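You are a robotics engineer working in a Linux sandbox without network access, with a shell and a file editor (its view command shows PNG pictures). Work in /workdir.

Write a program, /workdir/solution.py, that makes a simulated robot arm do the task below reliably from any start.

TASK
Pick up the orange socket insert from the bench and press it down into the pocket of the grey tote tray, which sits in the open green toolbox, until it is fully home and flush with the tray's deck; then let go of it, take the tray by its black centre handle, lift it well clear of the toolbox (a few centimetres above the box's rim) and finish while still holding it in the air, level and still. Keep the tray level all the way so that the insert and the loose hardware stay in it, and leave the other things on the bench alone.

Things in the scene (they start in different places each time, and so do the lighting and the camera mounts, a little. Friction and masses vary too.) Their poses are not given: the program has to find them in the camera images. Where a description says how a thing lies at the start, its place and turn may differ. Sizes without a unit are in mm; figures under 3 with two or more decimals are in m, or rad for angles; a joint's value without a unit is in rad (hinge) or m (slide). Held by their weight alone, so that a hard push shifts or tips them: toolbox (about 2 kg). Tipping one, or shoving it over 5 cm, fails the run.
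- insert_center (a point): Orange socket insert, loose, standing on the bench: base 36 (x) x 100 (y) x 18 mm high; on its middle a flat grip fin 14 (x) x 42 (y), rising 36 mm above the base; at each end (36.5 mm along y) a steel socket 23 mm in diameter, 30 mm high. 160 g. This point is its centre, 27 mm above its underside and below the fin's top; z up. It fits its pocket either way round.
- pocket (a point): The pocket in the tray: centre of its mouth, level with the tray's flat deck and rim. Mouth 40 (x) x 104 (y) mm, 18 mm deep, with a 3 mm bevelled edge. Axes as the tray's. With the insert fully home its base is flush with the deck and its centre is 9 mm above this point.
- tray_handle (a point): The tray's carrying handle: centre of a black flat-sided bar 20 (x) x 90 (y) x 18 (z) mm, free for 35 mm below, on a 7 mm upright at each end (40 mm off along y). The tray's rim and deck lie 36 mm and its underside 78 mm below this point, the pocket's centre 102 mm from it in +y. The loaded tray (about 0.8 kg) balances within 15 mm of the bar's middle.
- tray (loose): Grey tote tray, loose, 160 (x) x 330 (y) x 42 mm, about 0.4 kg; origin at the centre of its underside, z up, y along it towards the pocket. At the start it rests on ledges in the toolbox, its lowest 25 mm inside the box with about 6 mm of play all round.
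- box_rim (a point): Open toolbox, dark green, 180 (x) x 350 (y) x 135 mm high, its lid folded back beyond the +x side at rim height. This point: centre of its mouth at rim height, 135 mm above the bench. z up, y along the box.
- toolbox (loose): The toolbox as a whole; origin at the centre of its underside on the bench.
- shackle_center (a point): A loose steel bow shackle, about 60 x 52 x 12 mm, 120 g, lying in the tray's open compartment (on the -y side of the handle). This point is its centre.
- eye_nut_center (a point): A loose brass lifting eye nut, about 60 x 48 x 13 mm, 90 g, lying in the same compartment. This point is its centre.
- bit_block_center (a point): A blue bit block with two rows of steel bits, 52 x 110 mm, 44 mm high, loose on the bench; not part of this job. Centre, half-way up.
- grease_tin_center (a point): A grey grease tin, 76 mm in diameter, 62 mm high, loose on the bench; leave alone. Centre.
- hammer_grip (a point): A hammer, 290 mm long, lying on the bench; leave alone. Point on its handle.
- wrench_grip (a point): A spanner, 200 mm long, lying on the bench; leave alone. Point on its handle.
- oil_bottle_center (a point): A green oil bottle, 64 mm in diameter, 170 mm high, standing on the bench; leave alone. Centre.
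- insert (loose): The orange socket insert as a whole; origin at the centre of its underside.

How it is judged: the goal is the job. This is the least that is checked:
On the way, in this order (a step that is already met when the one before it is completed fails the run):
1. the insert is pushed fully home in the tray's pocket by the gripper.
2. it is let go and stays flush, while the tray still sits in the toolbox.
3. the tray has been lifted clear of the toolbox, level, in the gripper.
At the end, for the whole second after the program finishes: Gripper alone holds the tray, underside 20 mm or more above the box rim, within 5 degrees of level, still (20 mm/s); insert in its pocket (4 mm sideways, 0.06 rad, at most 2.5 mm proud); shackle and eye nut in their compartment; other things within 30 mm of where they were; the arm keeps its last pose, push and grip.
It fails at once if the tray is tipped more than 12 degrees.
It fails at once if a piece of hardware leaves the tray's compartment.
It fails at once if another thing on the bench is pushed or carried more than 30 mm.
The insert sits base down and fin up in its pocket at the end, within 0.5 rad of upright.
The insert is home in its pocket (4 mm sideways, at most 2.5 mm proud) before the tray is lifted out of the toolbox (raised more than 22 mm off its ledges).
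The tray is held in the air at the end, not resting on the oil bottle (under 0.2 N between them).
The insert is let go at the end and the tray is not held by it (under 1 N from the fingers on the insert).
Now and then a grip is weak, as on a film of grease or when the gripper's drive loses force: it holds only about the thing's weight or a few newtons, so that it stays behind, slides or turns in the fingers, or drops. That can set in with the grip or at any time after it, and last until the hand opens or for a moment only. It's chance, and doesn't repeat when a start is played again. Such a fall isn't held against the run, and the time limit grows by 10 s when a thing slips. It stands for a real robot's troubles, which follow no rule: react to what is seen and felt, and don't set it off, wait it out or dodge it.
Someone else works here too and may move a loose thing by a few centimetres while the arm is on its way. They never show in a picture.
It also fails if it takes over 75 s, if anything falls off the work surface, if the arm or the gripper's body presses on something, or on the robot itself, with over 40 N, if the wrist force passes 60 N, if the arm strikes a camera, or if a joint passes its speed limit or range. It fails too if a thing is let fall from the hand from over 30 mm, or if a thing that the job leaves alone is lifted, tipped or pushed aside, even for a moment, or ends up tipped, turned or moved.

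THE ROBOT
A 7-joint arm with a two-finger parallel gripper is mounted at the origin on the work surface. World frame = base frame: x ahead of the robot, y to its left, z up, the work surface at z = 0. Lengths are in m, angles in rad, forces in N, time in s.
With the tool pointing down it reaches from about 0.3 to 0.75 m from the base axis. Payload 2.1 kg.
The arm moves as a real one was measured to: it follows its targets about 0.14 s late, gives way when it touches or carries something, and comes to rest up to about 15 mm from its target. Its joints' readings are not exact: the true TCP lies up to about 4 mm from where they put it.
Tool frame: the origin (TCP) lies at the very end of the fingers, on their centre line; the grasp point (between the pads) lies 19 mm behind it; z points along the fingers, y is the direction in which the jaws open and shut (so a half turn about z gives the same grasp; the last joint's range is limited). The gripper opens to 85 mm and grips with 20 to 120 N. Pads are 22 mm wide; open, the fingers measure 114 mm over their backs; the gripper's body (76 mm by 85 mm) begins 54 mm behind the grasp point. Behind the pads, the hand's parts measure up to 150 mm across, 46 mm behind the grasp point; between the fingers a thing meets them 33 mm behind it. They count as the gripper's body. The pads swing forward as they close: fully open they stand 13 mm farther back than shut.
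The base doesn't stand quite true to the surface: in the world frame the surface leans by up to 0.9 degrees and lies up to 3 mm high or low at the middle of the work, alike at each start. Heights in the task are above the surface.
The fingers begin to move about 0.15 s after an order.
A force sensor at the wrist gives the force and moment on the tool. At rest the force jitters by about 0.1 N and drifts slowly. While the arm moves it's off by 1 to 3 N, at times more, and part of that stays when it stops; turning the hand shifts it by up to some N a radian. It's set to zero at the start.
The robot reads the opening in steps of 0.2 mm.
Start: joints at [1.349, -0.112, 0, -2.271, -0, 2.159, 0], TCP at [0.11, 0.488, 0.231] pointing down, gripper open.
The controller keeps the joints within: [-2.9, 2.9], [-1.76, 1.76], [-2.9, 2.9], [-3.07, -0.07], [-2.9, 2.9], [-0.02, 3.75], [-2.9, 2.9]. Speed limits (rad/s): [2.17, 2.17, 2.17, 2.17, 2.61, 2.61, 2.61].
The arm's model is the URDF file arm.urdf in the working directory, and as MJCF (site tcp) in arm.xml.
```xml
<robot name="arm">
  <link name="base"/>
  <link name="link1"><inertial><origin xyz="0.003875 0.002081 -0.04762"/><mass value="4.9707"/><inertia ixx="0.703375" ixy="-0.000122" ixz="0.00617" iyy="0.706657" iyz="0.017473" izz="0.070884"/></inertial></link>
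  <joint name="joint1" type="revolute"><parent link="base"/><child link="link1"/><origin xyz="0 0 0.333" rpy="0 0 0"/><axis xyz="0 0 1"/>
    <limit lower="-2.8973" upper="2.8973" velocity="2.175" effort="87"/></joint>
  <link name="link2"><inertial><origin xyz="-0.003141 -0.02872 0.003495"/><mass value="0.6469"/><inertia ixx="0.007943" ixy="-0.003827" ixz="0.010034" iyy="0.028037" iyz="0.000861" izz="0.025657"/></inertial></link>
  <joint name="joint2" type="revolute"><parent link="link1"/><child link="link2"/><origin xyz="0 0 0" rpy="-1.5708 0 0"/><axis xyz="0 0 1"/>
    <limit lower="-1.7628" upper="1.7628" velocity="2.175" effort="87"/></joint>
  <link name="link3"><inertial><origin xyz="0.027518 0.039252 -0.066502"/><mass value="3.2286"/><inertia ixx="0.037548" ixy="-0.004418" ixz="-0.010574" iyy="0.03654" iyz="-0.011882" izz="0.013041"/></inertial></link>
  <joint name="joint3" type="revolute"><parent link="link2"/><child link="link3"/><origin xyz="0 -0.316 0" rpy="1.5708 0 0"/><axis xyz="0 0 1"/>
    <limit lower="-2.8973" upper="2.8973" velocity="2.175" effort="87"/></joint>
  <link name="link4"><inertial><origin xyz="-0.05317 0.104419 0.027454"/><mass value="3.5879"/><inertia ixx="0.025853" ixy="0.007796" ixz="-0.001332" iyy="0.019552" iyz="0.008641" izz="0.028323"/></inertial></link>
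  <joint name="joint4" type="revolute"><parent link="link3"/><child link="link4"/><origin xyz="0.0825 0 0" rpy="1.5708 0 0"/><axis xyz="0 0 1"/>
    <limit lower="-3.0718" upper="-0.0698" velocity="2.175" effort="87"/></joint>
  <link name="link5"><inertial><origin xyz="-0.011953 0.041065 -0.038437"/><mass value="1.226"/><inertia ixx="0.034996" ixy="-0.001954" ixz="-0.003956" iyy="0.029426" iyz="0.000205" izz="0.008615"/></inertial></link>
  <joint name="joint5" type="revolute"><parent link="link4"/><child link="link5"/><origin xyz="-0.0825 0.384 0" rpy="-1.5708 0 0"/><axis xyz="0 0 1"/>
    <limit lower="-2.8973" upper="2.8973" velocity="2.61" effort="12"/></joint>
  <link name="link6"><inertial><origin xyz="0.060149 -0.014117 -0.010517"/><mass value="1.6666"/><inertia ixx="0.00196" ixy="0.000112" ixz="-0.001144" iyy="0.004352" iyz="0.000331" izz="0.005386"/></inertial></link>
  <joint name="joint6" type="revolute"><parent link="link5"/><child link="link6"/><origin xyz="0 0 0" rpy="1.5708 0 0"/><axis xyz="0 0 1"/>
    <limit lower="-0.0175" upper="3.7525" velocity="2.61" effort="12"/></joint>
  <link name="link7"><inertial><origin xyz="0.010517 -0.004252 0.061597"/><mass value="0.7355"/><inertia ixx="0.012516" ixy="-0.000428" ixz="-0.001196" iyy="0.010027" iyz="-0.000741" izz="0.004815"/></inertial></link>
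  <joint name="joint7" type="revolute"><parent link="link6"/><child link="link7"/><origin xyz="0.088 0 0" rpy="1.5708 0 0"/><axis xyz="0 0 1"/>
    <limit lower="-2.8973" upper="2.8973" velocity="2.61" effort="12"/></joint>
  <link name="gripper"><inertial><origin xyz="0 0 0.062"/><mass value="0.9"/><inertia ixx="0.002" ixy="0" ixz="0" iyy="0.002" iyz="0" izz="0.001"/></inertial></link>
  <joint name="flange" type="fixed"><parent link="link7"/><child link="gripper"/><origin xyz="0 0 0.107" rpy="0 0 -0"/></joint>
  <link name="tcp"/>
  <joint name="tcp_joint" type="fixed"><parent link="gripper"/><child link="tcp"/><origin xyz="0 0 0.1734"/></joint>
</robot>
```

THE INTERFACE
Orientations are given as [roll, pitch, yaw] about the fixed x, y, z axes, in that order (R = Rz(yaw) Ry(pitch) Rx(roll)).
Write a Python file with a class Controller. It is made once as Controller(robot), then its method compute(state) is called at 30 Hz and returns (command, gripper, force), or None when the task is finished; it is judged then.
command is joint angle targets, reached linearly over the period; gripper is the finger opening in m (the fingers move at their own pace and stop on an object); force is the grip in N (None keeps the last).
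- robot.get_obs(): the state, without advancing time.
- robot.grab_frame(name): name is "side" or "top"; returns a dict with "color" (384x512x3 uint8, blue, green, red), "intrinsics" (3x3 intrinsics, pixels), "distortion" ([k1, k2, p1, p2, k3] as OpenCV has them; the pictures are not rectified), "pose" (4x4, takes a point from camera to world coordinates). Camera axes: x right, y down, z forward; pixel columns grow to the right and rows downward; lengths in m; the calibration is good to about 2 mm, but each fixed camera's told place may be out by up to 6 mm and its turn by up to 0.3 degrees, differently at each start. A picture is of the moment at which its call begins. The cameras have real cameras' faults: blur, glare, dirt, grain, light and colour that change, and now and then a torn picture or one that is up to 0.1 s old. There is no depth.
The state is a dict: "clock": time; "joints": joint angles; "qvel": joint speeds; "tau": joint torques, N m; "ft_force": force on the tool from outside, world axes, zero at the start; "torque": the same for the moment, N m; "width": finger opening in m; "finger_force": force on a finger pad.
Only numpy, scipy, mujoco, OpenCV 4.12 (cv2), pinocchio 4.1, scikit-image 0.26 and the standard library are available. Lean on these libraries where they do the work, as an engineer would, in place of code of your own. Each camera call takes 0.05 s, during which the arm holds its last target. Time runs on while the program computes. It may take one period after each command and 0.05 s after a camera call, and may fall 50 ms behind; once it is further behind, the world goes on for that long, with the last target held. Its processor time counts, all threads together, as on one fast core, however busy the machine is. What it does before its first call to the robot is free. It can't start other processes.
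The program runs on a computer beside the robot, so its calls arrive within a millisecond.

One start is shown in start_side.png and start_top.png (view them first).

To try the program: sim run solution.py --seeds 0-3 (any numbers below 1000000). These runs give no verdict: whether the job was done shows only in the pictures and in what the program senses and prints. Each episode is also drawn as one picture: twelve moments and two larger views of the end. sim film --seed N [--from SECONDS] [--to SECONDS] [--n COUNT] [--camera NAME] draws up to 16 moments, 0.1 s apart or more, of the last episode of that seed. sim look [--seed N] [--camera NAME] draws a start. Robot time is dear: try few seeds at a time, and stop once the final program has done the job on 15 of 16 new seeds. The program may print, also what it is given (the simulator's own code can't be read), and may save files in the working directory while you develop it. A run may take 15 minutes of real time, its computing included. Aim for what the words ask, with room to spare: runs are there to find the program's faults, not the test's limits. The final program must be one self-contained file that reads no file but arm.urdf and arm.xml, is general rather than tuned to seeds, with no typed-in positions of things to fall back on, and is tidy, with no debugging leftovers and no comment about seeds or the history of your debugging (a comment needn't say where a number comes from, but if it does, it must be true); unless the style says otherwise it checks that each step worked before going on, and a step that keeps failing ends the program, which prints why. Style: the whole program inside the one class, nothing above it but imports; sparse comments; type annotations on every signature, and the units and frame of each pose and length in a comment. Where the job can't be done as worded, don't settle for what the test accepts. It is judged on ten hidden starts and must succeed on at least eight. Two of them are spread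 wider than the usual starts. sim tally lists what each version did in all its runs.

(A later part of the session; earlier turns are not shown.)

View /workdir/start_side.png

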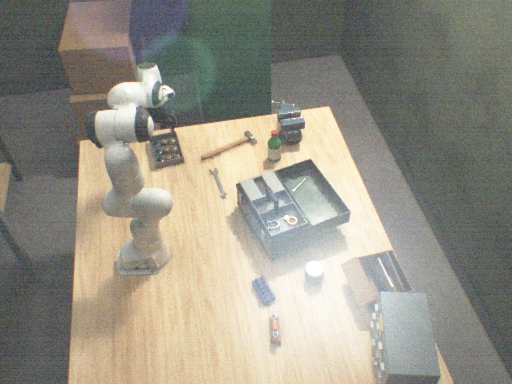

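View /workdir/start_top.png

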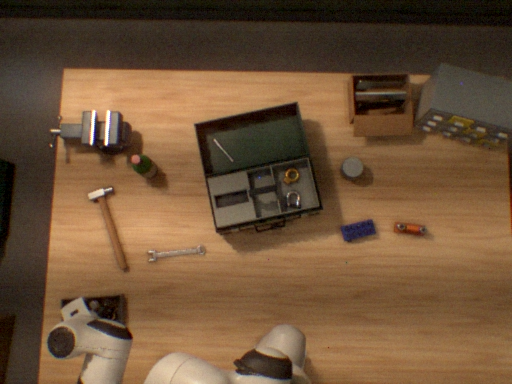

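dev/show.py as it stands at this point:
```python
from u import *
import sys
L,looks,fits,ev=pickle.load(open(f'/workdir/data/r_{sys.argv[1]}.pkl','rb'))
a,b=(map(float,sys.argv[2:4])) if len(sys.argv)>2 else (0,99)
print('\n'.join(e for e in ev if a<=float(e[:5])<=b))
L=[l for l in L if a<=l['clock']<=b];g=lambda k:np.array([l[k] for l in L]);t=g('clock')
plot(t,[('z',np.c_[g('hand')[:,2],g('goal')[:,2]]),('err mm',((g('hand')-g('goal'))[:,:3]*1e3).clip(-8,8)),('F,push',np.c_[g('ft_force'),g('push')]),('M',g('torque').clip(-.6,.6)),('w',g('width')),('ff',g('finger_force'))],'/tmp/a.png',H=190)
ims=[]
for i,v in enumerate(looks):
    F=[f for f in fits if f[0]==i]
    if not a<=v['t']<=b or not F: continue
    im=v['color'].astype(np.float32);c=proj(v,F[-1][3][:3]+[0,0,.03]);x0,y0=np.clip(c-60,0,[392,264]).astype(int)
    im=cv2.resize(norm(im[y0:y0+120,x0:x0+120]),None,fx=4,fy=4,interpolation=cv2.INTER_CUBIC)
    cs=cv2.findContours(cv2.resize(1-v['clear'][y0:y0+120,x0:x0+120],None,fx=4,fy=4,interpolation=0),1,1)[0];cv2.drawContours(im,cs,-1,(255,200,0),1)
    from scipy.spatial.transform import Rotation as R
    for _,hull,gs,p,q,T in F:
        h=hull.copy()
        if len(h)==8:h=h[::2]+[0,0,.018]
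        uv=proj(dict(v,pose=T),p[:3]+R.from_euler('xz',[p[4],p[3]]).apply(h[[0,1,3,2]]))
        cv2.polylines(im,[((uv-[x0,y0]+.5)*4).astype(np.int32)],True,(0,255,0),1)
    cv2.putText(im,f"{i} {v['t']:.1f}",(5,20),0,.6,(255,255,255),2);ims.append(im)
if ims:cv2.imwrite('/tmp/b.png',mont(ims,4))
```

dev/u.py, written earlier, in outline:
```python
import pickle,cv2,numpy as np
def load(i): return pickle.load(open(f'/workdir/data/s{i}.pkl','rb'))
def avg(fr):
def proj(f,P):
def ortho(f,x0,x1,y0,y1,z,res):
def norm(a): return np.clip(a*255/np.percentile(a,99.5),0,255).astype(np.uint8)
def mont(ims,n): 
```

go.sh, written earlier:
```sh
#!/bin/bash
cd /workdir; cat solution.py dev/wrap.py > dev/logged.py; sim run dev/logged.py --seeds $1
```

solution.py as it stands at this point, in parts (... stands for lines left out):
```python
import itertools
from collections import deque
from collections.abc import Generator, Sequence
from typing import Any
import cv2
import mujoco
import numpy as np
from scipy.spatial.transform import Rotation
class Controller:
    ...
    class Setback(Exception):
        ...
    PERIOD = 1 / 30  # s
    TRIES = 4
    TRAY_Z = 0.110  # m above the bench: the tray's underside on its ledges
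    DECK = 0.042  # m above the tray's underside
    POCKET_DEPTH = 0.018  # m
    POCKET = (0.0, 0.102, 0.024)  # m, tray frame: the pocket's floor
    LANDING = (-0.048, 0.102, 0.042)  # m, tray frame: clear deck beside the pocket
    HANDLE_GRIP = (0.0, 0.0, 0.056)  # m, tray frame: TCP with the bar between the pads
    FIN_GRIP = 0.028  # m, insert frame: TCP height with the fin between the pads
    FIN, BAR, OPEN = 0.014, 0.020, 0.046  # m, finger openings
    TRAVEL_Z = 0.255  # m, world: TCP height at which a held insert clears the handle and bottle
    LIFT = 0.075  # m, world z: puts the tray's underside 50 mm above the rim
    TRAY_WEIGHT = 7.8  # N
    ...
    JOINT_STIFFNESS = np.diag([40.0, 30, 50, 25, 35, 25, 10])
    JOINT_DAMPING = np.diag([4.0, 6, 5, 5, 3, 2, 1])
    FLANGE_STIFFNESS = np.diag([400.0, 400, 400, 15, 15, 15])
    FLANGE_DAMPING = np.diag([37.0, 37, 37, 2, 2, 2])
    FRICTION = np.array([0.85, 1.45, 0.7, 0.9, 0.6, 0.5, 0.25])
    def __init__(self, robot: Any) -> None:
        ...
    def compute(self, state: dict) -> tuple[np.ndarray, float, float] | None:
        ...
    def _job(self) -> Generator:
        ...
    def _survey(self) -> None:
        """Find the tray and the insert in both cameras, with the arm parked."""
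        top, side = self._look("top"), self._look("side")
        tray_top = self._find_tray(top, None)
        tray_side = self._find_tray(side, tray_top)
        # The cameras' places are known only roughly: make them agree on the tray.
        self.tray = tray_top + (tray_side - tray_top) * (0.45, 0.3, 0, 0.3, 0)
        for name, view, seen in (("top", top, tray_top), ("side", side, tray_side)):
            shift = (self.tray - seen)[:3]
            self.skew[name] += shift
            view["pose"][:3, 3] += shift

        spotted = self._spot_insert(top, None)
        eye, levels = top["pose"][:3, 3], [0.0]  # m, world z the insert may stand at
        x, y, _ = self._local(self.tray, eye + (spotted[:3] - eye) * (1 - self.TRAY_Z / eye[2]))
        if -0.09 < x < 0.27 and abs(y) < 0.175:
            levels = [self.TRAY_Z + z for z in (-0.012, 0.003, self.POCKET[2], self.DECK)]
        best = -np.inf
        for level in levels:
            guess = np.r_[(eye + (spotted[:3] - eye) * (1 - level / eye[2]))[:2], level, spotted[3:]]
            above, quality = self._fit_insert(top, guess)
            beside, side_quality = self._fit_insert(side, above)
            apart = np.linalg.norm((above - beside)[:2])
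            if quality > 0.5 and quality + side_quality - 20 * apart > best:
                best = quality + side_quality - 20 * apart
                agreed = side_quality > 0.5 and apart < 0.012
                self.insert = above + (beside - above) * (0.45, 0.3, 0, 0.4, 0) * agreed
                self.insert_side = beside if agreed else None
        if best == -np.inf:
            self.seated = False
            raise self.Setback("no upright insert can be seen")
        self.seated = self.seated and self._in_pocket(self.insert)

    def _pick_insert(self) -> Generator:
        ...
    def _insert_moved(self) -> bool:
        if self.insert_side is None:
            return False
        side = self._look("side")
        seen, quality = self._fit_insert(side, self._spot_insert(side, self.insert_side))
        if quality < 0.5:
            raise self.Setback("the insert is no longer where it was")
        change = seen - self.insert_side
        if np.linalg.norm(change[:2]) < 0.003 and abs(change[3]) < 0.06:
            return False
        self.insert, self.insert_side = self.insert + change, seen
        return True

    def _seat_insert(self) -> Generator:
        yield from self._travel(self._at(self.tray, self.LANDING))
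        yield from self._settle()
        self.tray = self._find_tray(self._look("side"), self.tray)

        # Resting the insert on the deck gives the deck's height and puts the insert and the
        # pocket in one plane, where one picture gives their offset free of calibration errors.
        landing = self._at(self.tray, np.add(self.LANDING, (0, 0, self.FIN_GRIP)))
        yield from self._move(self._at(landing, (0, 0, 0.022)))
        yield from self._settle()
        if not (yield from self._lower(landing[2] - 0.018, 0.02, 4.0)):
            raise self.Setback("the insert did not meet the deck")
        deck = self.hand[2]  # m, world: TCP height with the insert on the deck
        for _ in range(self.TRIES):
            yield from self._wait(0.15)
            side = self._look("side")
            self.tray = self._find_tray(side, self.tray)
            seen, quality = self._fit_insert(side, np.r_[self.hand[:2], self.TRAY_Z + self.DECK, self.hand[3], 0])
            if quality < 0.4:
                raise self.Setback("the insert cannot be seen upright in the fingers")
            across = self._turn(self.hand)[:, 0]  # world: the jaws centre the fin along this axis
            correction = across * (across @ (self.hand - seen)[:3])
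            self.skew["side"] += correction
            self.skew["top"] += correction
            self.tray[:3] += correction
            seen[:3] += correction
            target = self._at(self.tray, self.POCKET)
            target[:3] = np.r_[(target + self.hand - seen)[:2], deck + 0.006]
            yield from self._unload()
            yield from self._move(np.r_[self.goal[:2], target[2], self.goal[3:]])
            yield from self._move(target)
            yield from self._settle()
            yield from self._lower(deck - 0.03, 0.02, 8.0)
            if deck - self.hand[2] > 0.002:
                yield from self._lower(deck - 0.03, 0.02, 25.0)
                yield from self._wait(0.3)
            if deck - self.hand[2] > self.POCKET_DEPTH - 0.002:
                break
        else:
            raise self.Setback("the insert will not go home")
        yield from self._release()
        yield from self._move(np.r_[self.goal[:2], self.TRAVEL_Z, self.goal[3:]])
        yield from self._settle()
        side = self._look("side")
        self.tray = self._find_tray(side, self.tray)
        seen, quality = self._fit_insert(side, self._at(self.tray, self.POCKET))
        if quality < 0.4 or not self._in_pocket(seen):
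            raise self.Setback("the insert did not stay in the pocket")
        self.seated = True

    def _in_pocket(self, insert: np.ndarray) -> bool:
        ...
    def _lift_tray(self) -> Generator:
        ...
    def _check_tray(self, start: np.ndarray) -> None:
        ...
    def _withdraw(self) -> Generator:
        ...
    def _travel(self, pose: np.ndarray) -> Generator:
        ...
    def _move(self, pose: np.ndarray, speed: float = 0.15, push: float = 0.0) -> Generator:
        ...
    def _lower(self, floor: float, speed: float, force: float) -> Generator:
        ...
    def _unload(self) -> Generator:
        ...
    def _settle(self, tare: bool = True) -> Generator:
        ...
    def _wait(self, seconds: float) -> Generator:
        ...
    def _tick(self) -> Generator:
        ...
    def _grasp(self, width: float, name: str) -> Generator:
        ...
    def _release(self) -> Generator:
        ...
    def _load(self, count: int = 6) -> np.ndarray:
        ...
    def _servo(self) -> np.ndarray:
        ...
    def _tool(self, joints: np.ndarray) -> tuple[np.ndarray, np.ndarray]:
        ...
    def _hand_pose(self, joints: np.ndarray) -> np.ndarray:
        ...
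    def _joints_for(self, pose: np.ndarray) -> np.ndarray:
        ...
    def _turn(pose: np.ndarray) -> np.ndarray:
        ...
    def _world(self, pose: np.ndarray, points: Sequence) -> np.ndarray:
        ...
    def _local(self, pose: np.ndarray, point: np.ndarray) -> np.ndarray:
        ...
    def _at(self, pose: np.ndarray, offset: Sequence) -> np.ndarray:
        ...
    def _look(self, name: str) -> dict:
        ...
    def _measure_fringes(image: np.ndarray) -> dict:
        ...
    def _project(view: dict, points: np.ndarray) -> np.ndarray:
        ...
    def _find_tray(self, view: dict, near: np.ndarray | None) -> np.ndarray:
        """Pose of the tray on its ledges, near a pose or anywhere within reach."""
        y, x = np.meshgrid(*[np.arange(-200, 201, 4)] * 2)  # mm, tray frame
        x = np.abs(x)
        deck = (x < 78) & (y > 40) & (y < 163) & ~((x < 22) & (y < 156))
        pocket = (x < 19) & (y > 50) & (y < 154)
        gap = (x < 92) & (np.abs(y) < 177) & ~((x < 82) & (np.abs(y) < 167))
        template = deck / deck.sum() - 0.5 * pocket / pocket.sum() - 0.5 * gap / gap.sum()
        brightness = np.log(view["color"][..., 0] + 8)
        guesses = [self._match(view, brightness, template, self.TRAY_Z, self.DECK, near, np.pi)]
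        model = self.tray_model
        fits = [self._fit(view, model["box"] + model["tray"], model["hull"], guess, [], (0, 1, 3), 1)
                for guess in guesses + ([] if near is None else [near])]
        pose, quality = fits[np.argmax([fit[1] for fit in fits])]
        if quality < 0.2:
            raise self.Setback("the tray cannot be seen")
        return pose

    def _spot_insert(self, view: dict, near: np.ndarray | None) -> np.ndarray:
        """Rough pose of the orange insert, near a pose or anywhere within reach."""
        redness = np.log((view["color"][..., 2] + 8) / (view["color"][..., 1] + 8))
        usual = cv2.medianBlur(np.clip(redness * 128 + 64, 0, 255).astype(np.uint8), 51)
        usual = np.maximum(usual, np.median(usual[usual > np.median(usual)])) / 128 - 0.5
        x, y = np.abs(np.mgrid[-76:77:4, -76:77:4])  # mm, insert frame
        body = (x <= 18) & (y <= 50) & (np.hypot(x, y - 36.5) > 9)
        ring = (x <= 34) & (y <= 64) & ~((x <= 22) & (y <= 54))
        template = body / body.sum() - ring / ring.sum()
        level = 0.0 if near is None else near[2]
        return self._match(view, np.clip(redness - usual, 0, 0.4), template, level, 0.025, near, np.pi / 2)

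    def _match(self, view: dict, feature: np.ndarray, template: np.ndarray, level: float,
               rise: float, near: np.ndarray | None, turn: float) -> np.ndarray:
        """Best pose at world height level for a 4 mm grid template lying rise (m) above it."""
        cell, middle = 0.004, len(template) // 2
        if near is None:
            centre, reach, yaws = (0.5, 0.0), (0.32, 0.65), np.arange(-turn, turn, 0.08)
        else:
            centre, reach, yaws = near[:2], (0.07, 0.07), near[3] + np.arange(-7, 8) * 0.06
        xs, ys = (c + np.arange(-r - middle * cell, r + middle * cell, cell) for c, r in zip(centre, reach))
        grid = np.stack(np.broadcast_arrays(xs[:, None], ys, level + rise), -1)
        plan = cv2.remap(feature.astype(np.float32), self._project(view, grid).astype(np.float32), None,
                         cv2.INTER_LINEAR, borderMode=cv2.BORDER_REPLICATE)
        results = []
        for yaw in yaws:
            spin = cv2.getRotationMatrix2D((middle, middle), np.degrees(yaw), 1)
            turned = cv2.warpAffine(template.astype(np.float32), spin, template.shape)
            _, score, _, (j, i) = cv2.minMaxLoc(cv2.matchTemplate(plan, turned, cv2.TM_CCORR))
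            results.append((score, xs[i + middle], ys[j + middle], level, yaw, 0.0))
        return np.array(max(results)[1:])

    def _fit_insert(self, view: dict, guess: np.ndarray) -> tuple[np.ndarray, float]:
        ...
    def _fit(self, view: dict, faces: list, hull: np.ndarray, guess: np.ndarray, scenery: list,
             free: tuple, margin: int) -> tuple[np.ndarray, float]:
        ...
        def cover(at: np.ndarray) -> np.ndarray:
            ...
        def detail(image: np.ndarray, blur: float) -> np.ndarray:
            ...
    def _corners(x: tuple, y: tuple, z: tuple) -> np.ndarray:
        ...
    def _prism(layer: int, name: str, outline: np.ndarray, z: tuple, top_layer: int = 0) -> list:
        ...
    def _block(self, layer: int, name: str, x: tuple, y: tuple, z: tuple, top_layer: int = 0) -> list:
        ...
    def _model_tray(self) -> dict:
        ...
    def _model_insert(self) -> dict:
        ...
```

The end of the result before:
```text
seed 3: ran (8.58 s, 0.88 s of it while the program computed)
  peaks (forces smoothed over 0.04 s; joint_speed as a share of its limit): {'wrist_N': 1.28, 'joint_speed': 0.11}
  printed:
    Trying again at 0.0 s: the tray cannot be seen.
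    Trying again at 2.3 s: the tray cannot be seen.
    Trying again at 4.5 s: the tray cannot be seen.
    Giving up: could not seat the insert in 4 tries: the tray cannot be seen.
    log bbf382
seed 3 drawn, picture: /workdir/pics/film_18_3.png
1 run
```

```bash
cd /workdir/dev; python show.py bbf382 0 3; cat > off.py <<'E'
from u import *
import sys,os,time
os.chdir('/workdir');sys.path.insert(0,'/workdir/dev');os.system('cat solution.py dev/wrap.py > dev/logged.py')
from logged import Controller
class R:
    def __init__(s,d):s.d=d;s.i=0
    def get_obs(s):return s.d['st']
    def grab_frame(s,n):s.i+=1;return s.d[n][s.i%6]
for i in range(16):
    c=Controller(R(load(i)));t=time.time()
    try:c._survey()
    except c.Setback as e:print(e)
    print(i,c.tray[[0,1,3]],c.insert[:4],None if c.insert_side is None else ((c.insert_side-c.insert)*1e3).round(1),np.round([f[4] for f in c.fits],2),round(time.time()-t,2))
E
OMP_NUM_THREADS=1 python off.py
```

```text
  0.0 fit 0 top tray [ 814.  -182.5  110.   -17.4    0. ] moved [-2.  -4.5  0.   4.2  0. ] q=0.15
  2.3 settle [ 110.   487.7  255.6 2919.8    0. ] err [0.1 0.3 0.6 0. ] [-0.07 -0.05 -0.35 -0.01  0.   -0.01] load [0. 0. 0. 0. 0. 0.] w 0.045998000000000004 0.0
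  2.3 fit 2 top tray [ 814.2 -182.5  110.   -16.5    0. ] moved [-1.8 -4.5  0.   5.1  0. ] q=0.15
0 [ 0.5784  0.1809 -0.2503] [ 0.6079 -0.2997  0.     -0.181 ] [-0.1 -3.2  0.   7.7  0. ] [0.42 0.47 0.47 0.66 0.61] 0.52
1 [0.4786 0.059  0.2658] [ 0.4893 -0.3307  0.     -0.105 ] [-0.4 -1.7  0.  -0.8  0. ] [0.5  0.49 0.49 0.69 0.71] 0.57
2 [ 0.5823  0.1419 -0.2748] [ 0.4527 -0.392   0.     -0.035 ] [  0.9  -2.6   0.  -14.8   0. ] [0.44 0.42 0.42 0.65 0.63] 0.52
the tray cannot be seen
3 [0. 0. 0.] [0. 0. 0. 0.] None [0.15] 0.45
4 [ 0.5356  0.0753 -0.2627] [ 0.4744 -0.357   0.     -0.1181] [ 1.7 -2.1  0.  10.7  0. ] [0.39 0.41 0.41 0.67 0.64] 0.53
5 [ 0.5186  0.2086 -0.2965] [ 0.5729 -0.1302  0.     -0.4351] None [0.44 0.41 0.4  0.64 0.49] 0.55
6 [ 0.6091  0.1585 -0.0772] [ 0.4903 -0.2886  0.     -0.3203] [-0.6 -0.5  0.  -3.4  0. ] [0.45 0.53 0.52 0.59 0.6 ] 0.58
the tray cannot be seen
7 [0. 0. 0.] [0. 0. 0. 0.] None [0.09] 0.52
8 [ 0.6393  0.0173 -0.0391] [ 0.5006 -0.3836  0.      0.1187] [ 0.6  1.2  0.  -1.6  0. ] [0.4  0.46 0.45 0.6  0.64] 0.57
9 [0.6347 0.1697 0.056 ] [ 0.5737 -0.422   0.     -0.0083] [ 2.  -4.5  0.  -1.3  0. ] [0.42 0.48 0.48 0.62 0.69] 0.59
10 [ 0.6516  0.0943 -0.2113] [ 0.6271 -0.3324  0.      0.1357] [ 0.8 -4.9  0.   6.3  0. ] [0.43 0.52 0.52 0.67 0.67] 0.54
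11 [ 0.5991  0.128  -0.2864] [ 0.4184 -0.2933  0.      0.1005] [ 0.  -1.5  0.   3.9  0. ] [0.42 0.42 0.42 0.53 0.61] 0.57
12 [ 0.4608  0.2589 -0.1981] [ 0.4436 -0.1444  0.     -0.2416] [2.5 1.3 0.  3.8 0. ] [0.41 0.37 0.16 0.65 0.57] 0.53
13 [ 0.5058  0.1631 -0.1503] [ 0.5441 -0.2378  0.      0.0617] [-0.3 -2.2  0.  -1.4  0. ] [0.37 0.42 0.18 0.59 0.54] 0.53
14 [0.4878 0.0467 0.0755] [ 0.4217 -0.3707  0.     -0.4446] [ 0.1  0.6  0.  -9.8  0. ] [0.37 0.44 0.44 0.66 0.65] 0.53
15 [0.5038 0.1334 0.1025] [ 0.3677 -0.2767  0.     -0.6066] [  0.    0.9   0.  -12.4   0. ] [0.39 0.27 0.38 0.62 0.68] 0.57
```

```bash
cd /workdir; python - <<'E'
s=open('solution.py').read()
s=s.replace('''        template = deck / deck.sum() - 0.5 * pocket / pocket.sum() - 0.5 * gap / gap.sum()
        brightness = np.log(view["color"][..., 0] + 8)
        guesses = [self._match(view, brightness, template, self.TRAY_Z, self.DECK, near, np.pi)]
''','''        template = deck / deck.sum() - 0.4 * pocket / pocket.sum() - 0.6 * gap / gap.sum()
        blue, _, red = cv2.split(np.log(view["color"] + 8))
        pale = blue - 0.5 * np.abs(red - blue)
        guesses = self._match(view, pale, template, self.TRAY_Z, self.DECK, near, np.pi)
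        guesses = guesses[:3] if near is None else [guesses[0], near]
''')
s=s.replace('''                for guess in guesses + ([] if near is None else [near])]''','''                for guess in guesses]''')
s=s.replace("template, level, 0.025, near, np.pi / 2)","template, level, 0.025, near, np.pi / 2)[0]")
s=s.replace('''turn: float) -> np.ndarray:
        """Best pose at world height level for a 4 mm grid template lying rise (m) above it."""''','''turn: float) -> list[np.ndarray]:
        """Distinct poses at world height level, best first, for a 4 mm grid rise (m) above it."""''')
s=s.replace('''        return np.array(max(results)[1:])
''','''        poses = []
        for pose in np.array(sorted(results, reverse=True))[:, 1:]:
            if all(np.linalg.norm((pose - other) * (1, 1, 0, 0.1, 0)) > 0.04 for other in poses):
                poses.append(pose)
        return poses
''')
s=s.replace("quality > 0.5","quality > 0.4").replace("quality < 0.5","quality < 0.4")
open('solution.py','w').write(s)
E
cd dev; OMP_NUM_THREADS=1 python off.py && ./go.sh 3 && python show.py bbf382
```

```text
0 [ 0.5784  0.1809 -0.2503] [ 0.6079 -0.2997  0.     -0.181 ] [-0.1 -3.2  0.   7.7  0. ] [0.42 0.22 0.04 0.47 0.47 0.66 0.61] 0.72
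1 [0.4786 0.059  0.2658] [ 0.4893 -0.3307  0.     -0.105 ] [-0.4 -1.7  0.  -0.8  0. ] [0.5  0.36 0.18 0.49 0.49 0.69 0.71] 0.81
2 [ 0.5823  0.1419 -0.2749] [ 0.4527 -0.3919  0.     -0.0356] [  0.9  -2.6   0.  -15.7   0. ] [0.44 0.26 0.17 0.42 0.42 0.65 0.63] 0.67
3 [ 0.8196 -0.0908  0.0296] [ 0.5722 -0.2697  0.     -0.4492] None [0.15 0.21 0.2  0.21 0.19 0.64 0.09] 0.74
4 [ 0.5356  0.0753 -0.2627] [ 0.4744 -0.357   0.     -0.1181] [ 1.7 -2.1  0.  10.7  0. ] [0.39 0.26 0.07 0.41 0.41 0.67 0.64] 0.63
5 [ 0.5186  0.2086 -0.2965] [ 0.5744 -0.1313  0.     -0.4183] [ 1.8 -2.6  0.  26.5  0. ] [0.44 0.22 0.05 0.4  0.4  0.64 0.48] 0.84
6 [ 0.6091  0.1585 -0.0772] [ 0.4903 -0.2886  0.     -0.3203] [-0.6 -0.5  0.  -3.4  0. ] [0.45 0.18 0.19 0.53 0.52 0.59 0.6 ] 0.76
7 [ 0.5881  0.0433 -0.1603] [ 0.492  -0.326   0.      0.5259] [-0.3 -0.8  0.  -6.4  0. ] [0.4  0.09 0.08 0.46 0.46 0.62 0.56] 0.79
8 [ 0.6393  0.0173 -0.0391] [ 0.5006 -0.3836  0.      0.1187] [ 0.6  1.2  0.  -1.6  0. ] [0.4  0.27 0.28 0.46 0.45 0.6  0.64] 0.69
9 [0.6347 0.1697 0.056 ] [ 0.5737 -0.422   0.     -0.0083] [ 2.  -4.5  0.  -1.3  0. ] [0.42 0.23 0.21 0.48 0.48 0.62 0.69] 0.76
10 [ 0.6516  0.0943 -0.2113] [ 0.6271 -0.3324  0.      0.1357] [ 0.8 -4.9  0.   6.3  0. ] [0.43 0.32 0.04 0.52 0.52 0.67 0.67] 0.71
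11 [ 0.5991  0.128  -0.2864] [ 0.4184 -0.2933  0.      0.1005] [ 0.  -1.5  0.   3.9  0. ] [0.42 0.32 0.13 0.42 0.42 0.53 0.61] 0.79
12 [ 0.4608  0.2589 -0.1981] [ 0.4436 -0.1444  0.     -0.2416] [2.5 1.3 0.  3.8 0. ] [0.41 0.28 0.07 0.37 0.16 0.65 0.57] 0.72
13 [ 0.5059  0.163  -0.1501] [ 0.5441 -0.2377  0.      0.063 ] [-0.4 -2.   0.  -1.1  0. ] [0.37 0.06 0.15 0.42 0.18 0.59 0.56] 0.78
14 [0.4878 0.0467 0.0755] [ 0.4217 -0.3707  0.     -0.4446] [ 0.1  0.6  0.  -9.8  0. ] [0.37 0.31 0.25 0.44 0.44 0.66 0.65] 0.68
15 [0.5038 0.1334 0.1025] [ 0.3677 -0.2767  0.     -0.6066] [  0.    0.9   0.  -12.4   0. ] [0.39 0.32 0.19 0.21 0.38 0.62 0.68] 0.74
seed 3: ran (50.28 s, 1.33 s of it while the program computed)
  peaks (forces smoothed over 0.04 s; joint_speed as a share of its limit): {'wrist_N': 24.93, 'joint_speed': 0.57}; upsets: ['insert was moved 25 mm at 3.2 s']
  printed:
    Trying again at 7.5 s: the fingers met something on the way down to the fin.
    Done: the insert is home and the tray is held level above the toolbox.
    log bbf382
seed 3 drawn, picture: /workdir/pics/film_19_3.png
1 run
  0.0 fit 0 top tray [ 814.  -182.5  110.   -17.4    0. ] moved [-2.  -4.5  0.   4.2  0. ] q=0.15
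  0.0 fit 0 top tray [813.3 -72.1 110.   22.2   0. ] moved [ -2.7  -2.1   0.  -36.2   0. ] q=0.21
  0.0 fit 0 top tray [  808.1    22.1   110.  -3060.3     0. ] moved [0.1 0.1 0.  1.3 0. ] q=0.20
  0.0 fit 1 side tray [ 827.8 -134.   110.    37.4    0. ] moved [  4.5   0.1   0.  -44.8   0. ] q=0.21
  0.0 fit 1 side tray [808.  -90.6 110.  -14.5   0. ] moved [ -5.3 -18.5   0.  -36.7   0. ] q=0.19
  0.0 fit 0 top insert [ 572.2 -269.7    0.  -446.3    0. ] moved [4.2 0.3 0.  4.5 0. ] q=0.63
  0.0 fit 1 side insert [ 570.6 -265.6    0.  -500.3    0. ] moved [ -1.6   4.1   0.  -54.    0. ] q=0.09
  5.7 settle [ 572.2 -270.1  105.7 2695.3    0. ] err [-0.  -0.4  0.7 -0. ] [ 0.18 -0.21 -0.07 -0.    0.02  0.  ] load [0. 0. 0. 0. 0. 0.] w 0.045998000000000004 0.0
  6.9 settle [ 572.7 -270.1   68.5 2695.5    0. ] err [ 0.5 -0.4  0.5  0.3] [ 0.14 -0.15 -0.05 -0.    0.03 -0.  ] load [0. 0. 0. 0. 0. 0.] w 0.045998000000000004 0.0
  7.5 lower [0.028 0.04  4.   ] True [ 572.  -269.7   42.5 2695.5    0. ] [-0.16  0.06  5.57  0.11  0.37 -0.  ] push 0.0
 14.0 settle [ 109.6  486.6  255.1 2919.6    0. ] err [-0.3 -0.8  0.1 -0.1] [-0.05 -0.03 -0.2   0.   -0.   -0.  ] load [0. 0. 0. 0. 0. 0.] w 0.045998000000000004 0.0
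 14.0 fit 2 top tray [572.9   1.6 110.   44.    0. ] moved [  0.9  -0.4   0.  -14.4   0. ] q=0.47
 14.0 fit 2 top tray [ 813.1 -202.1  110.   -84.4    0. ] moved [ 1.1 -8.1  0.  17.2  0. ] q=0.11
 14.0 fit 2 top tray [  814.2     4.    110.  -3057.6     0. ] moved [2.2 2.  0.  4.  0. ] q=0.20
 14.0 fit 3 side tray [560.   58.7 110.   39.1   0. ] moved [ 1.1  3.1  0.  -4.9  0. ] q=0.46
 14.0 fit 3 side tray [563.7   8.2 110.   47.4   0. ] moved [-9.2  6.6  0.   3.4  0. ] q=0.10
 14.0 fit 2 top insert [ 553.6 -231.5    0.  -454.     0. ] moved [ 1.6 -1.5  0.  -3.2  0. ] q=0.57
 14.0 fit 3 side insert [ 554.6 -230.8    0.  -430.3    0. ] moved [ 1.   0.7  0.  23.7  0. ] q=0.58
 19.2 settle [ 554.1 -231.6  105.6 2697.2    0. ] err [ 0.  -0.3  0.6  0.2] [ 0.27 -0.2  -0.14  0.    0.02 -0.  ] load [0. 0. 0. 0. 0. 0.] w 0.045998000000000004 0.0
 19.2 fit 4 side insert [ 551.8 -235.9    0.  -405.     0. ] moved [ 3.2  5.   0.  25.2  0. ] q=0.52
 20.1 settle [ 551.  -236.5  104.9 2722.8    0. ] err [-0.2 -0.2 -0.1  0.5] [ 0.17 -0.04 -0.09  0.    0.02 -0.  ] load [0. 0. 0. 0. 0. 0.] w 0.045998000000000004 0.0
 20.1 fit 5 side insert [ 551.5 -236.4    0.  -397.2    0. ] moved [1.8 5.5 0.  7.8 0. ] q=0.52
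 21.2 settle [ 551.8 -236.8   68.3 2722.8    0. ] err [ 0.6 -0.5  0.3  0.5] [ 0.16 -0.13  0.03  0.    0.02  0.  ] load [0. 0. 0. 0. 0. 0.] w 0.045998000000000004 0.0
 22.3 lower [0.028 0.04  4.   ] False [ 550.5 -236.3   27.6 2722.8    0. ] [-0.04 -0.03 -0.35 -0.02 -0.04 -0.01] push 0.0
 25.0 settle [ 551.8 -236.8   47.2 2722.8    0. ] err [ 0.3 -0.1 -0.7  0. ] [ 0.13 -0.05 -1.92 -0.01  0.03  0.  ] load [0. 0. 0. 0. 0. 0.] w 0.012644 64.5
 29.2 settle [ 514.2  118.1  255.1 3184.4    0. ] err [-0.6 -0.5  0.1  0.3] [-0.19  0.2  -1.95 -0.   -0.01 -0.  ] load [0. 0. 0. 0. 0. 0.] w 0.012644 64.7
 29.2 fit 6 side tray [567.1  18.8 110.   37.5   0. ] moved [ 2.   2.1  0.  -5.   0. ] q=0.38
 29.2 fit 6 side tray [567.1  18.9 110.   36.8   0. ] moved [ 0.   0.1  0.  -5.8  0. ] q=0.38
 30.9 settle [ 516.   119.   202.5 3178.2    0. ] err [ 0.6  0.   0.5 -0.2] [-0.16  0.19 -1.82 -0.01  0.   -0.  ] load [0. 0. 0. 0. 0. 0.] w 0.012644 64.7
 31.8 lower [0.162 0.02  4.   ] True [ 515.5  119.   186.1 3178.3    0. ] [-0.99 -0.93  4.76  0.03  0.37  0.05] push 0.0
 31.9 fit 7 side tray [ 617.5  -38.7  110.  -348.8    0. ] moved [  0.3 -15.5   0.   34.4   0. ] q=0.04
 31.9 fit 7 side tray [567.   18.5 110.   37.2   0. ] moved [-0.2 -0.3  0.   0.4  0. ] q=0.29
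 31.9 fit 7 side insert [ 518.5  125.9  152.  3184.3    0. ] moved [2.8 6.8 0.  5.8 0. ] q=0.58
 34.4 settle [ 561.1  113.8  191.9 3177.1    0. ] err [ 0.7  0.1 -0.2 -1.7] [-0.15  0.21 -1.88 -0.   -0.01  0.  ] load [0. 0. 0. 0. 0. 0.] w 0.012644 64.7
 36.0 lower [0.156 0.02  8.   ] True [ 560.6  113.7  167.5 3178.7    0. ] [-0.53 -1.3   8.57 -0.12  0.3   0.02] push -7.5
 36.7 lower [ 0.156  0.02  25.   ] True [ 560.4  113.6  167.  3178.7    0. ] [-0.53 -1.98 25.64 -0.31  0.5   0.03] push -24.2
 39.2 settle [ 559.6  113.5  254.8 3178.7    0. ] err [-0.8 -0.2 -0.2 -0.1] [-0.19  0.17  0.02  0.01 -0.01  0.  ] load [0. 0. 0. 0. 0. 0.] w 0.045998000000000004 0.0
 39.2 fit 8 side tray [563.8  18.9 110.   38.4   0. ] moved [1.9 6.5 0.  1.2 0. ] q=0.40
 39.2 fit 8 side tray [563.8  18.9 110.   38.2   0. ] moved [-0.1  0.4  0.   1.   0. ] q=0.40
 39.2 fit 8 side insert [ 560.9  117.9  134.  3183.8    0. ] moved [ 1.  -3.   0.   3.8  0. ] q=0.68
 40.4 settle [ 563.7   18.9  255.5 3184.5    0. ] err [-0.1 -0.1  0.5  4.5] [-0.33  0.46 -0.05  0.04 -0.02 -0.  ] load [0. 0. 0. 0. 0. 0.] w 0.056026000000000006 0.0
 40.4 fit 9 side tray [563.8  19.  110.   39.7   0. ] moved [2.  6.1 0.  1.3 0. ] q=0.36
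 40.4 fit 9 side tray [563.7  19.  110.   38.6   0. ] moved [-0.   0.1  0.   0.2  0. ] q=0.35
 41.8 settle [ 564.3   18.7  210.5 3182.6    0. ] err [ 0.6 -0.3 -0.5  1.3] [-0.21  0.14 -0.12  0.01 -0.01  0.  ] load [0. 0. 0. 0. 0. 0.] w 0.056026000000000006 0.0
 42.9 lower [0.166 0.04  4.   ] False [ 563.7   18.9  166.7 3182.     0. ] [ 0.24  0.5   0.36  0.   -0.    0.  ] push 0.0
 45.9 settle [ 564.2   19.1  178.4 3182.1    0. ] err [0.3 0.1 0.7 0.1] [-0.25  0.26 -8.37  0.02 -0.01  0.  ] load [-0.041  0.123 -8.257  0.004  0.001  0.   ] w 0.018312000000000002 108.0
 45.9 fit 10 side tray [563.8  19.1 119.3  33.4  -9.7] moved [-0.3  0.  -3.4 -6.3 -9.7] q=0.32
 47.9 settle [ 564.    19.1  240.5 3182.1    0. ] err [ 0.1  0.1 -0.2  0.1] [-0.2   0.26 -8.34  0.02 -0.02 -0.01] load [ 0.004  0.116 -8.223  0.011 -0.015 -0.007] w 0.018312000000000002 108.0
 47.9 fit 11 side tray [563.5  19.1 181.3  27.  -13.2] moved [ -0.4   0.   -3.5 -12.8 -13.2] q=0.33
 48.7 fit 12 side tray [563.5  19.1 181.3  26.2 -13.4] moved [ -0.4   0.   -3.5 -13.5 -13.4] q=0.33
```

View /tmp/a.png

View /tmp/b.png

View /workdir/pics/film_19_3.png

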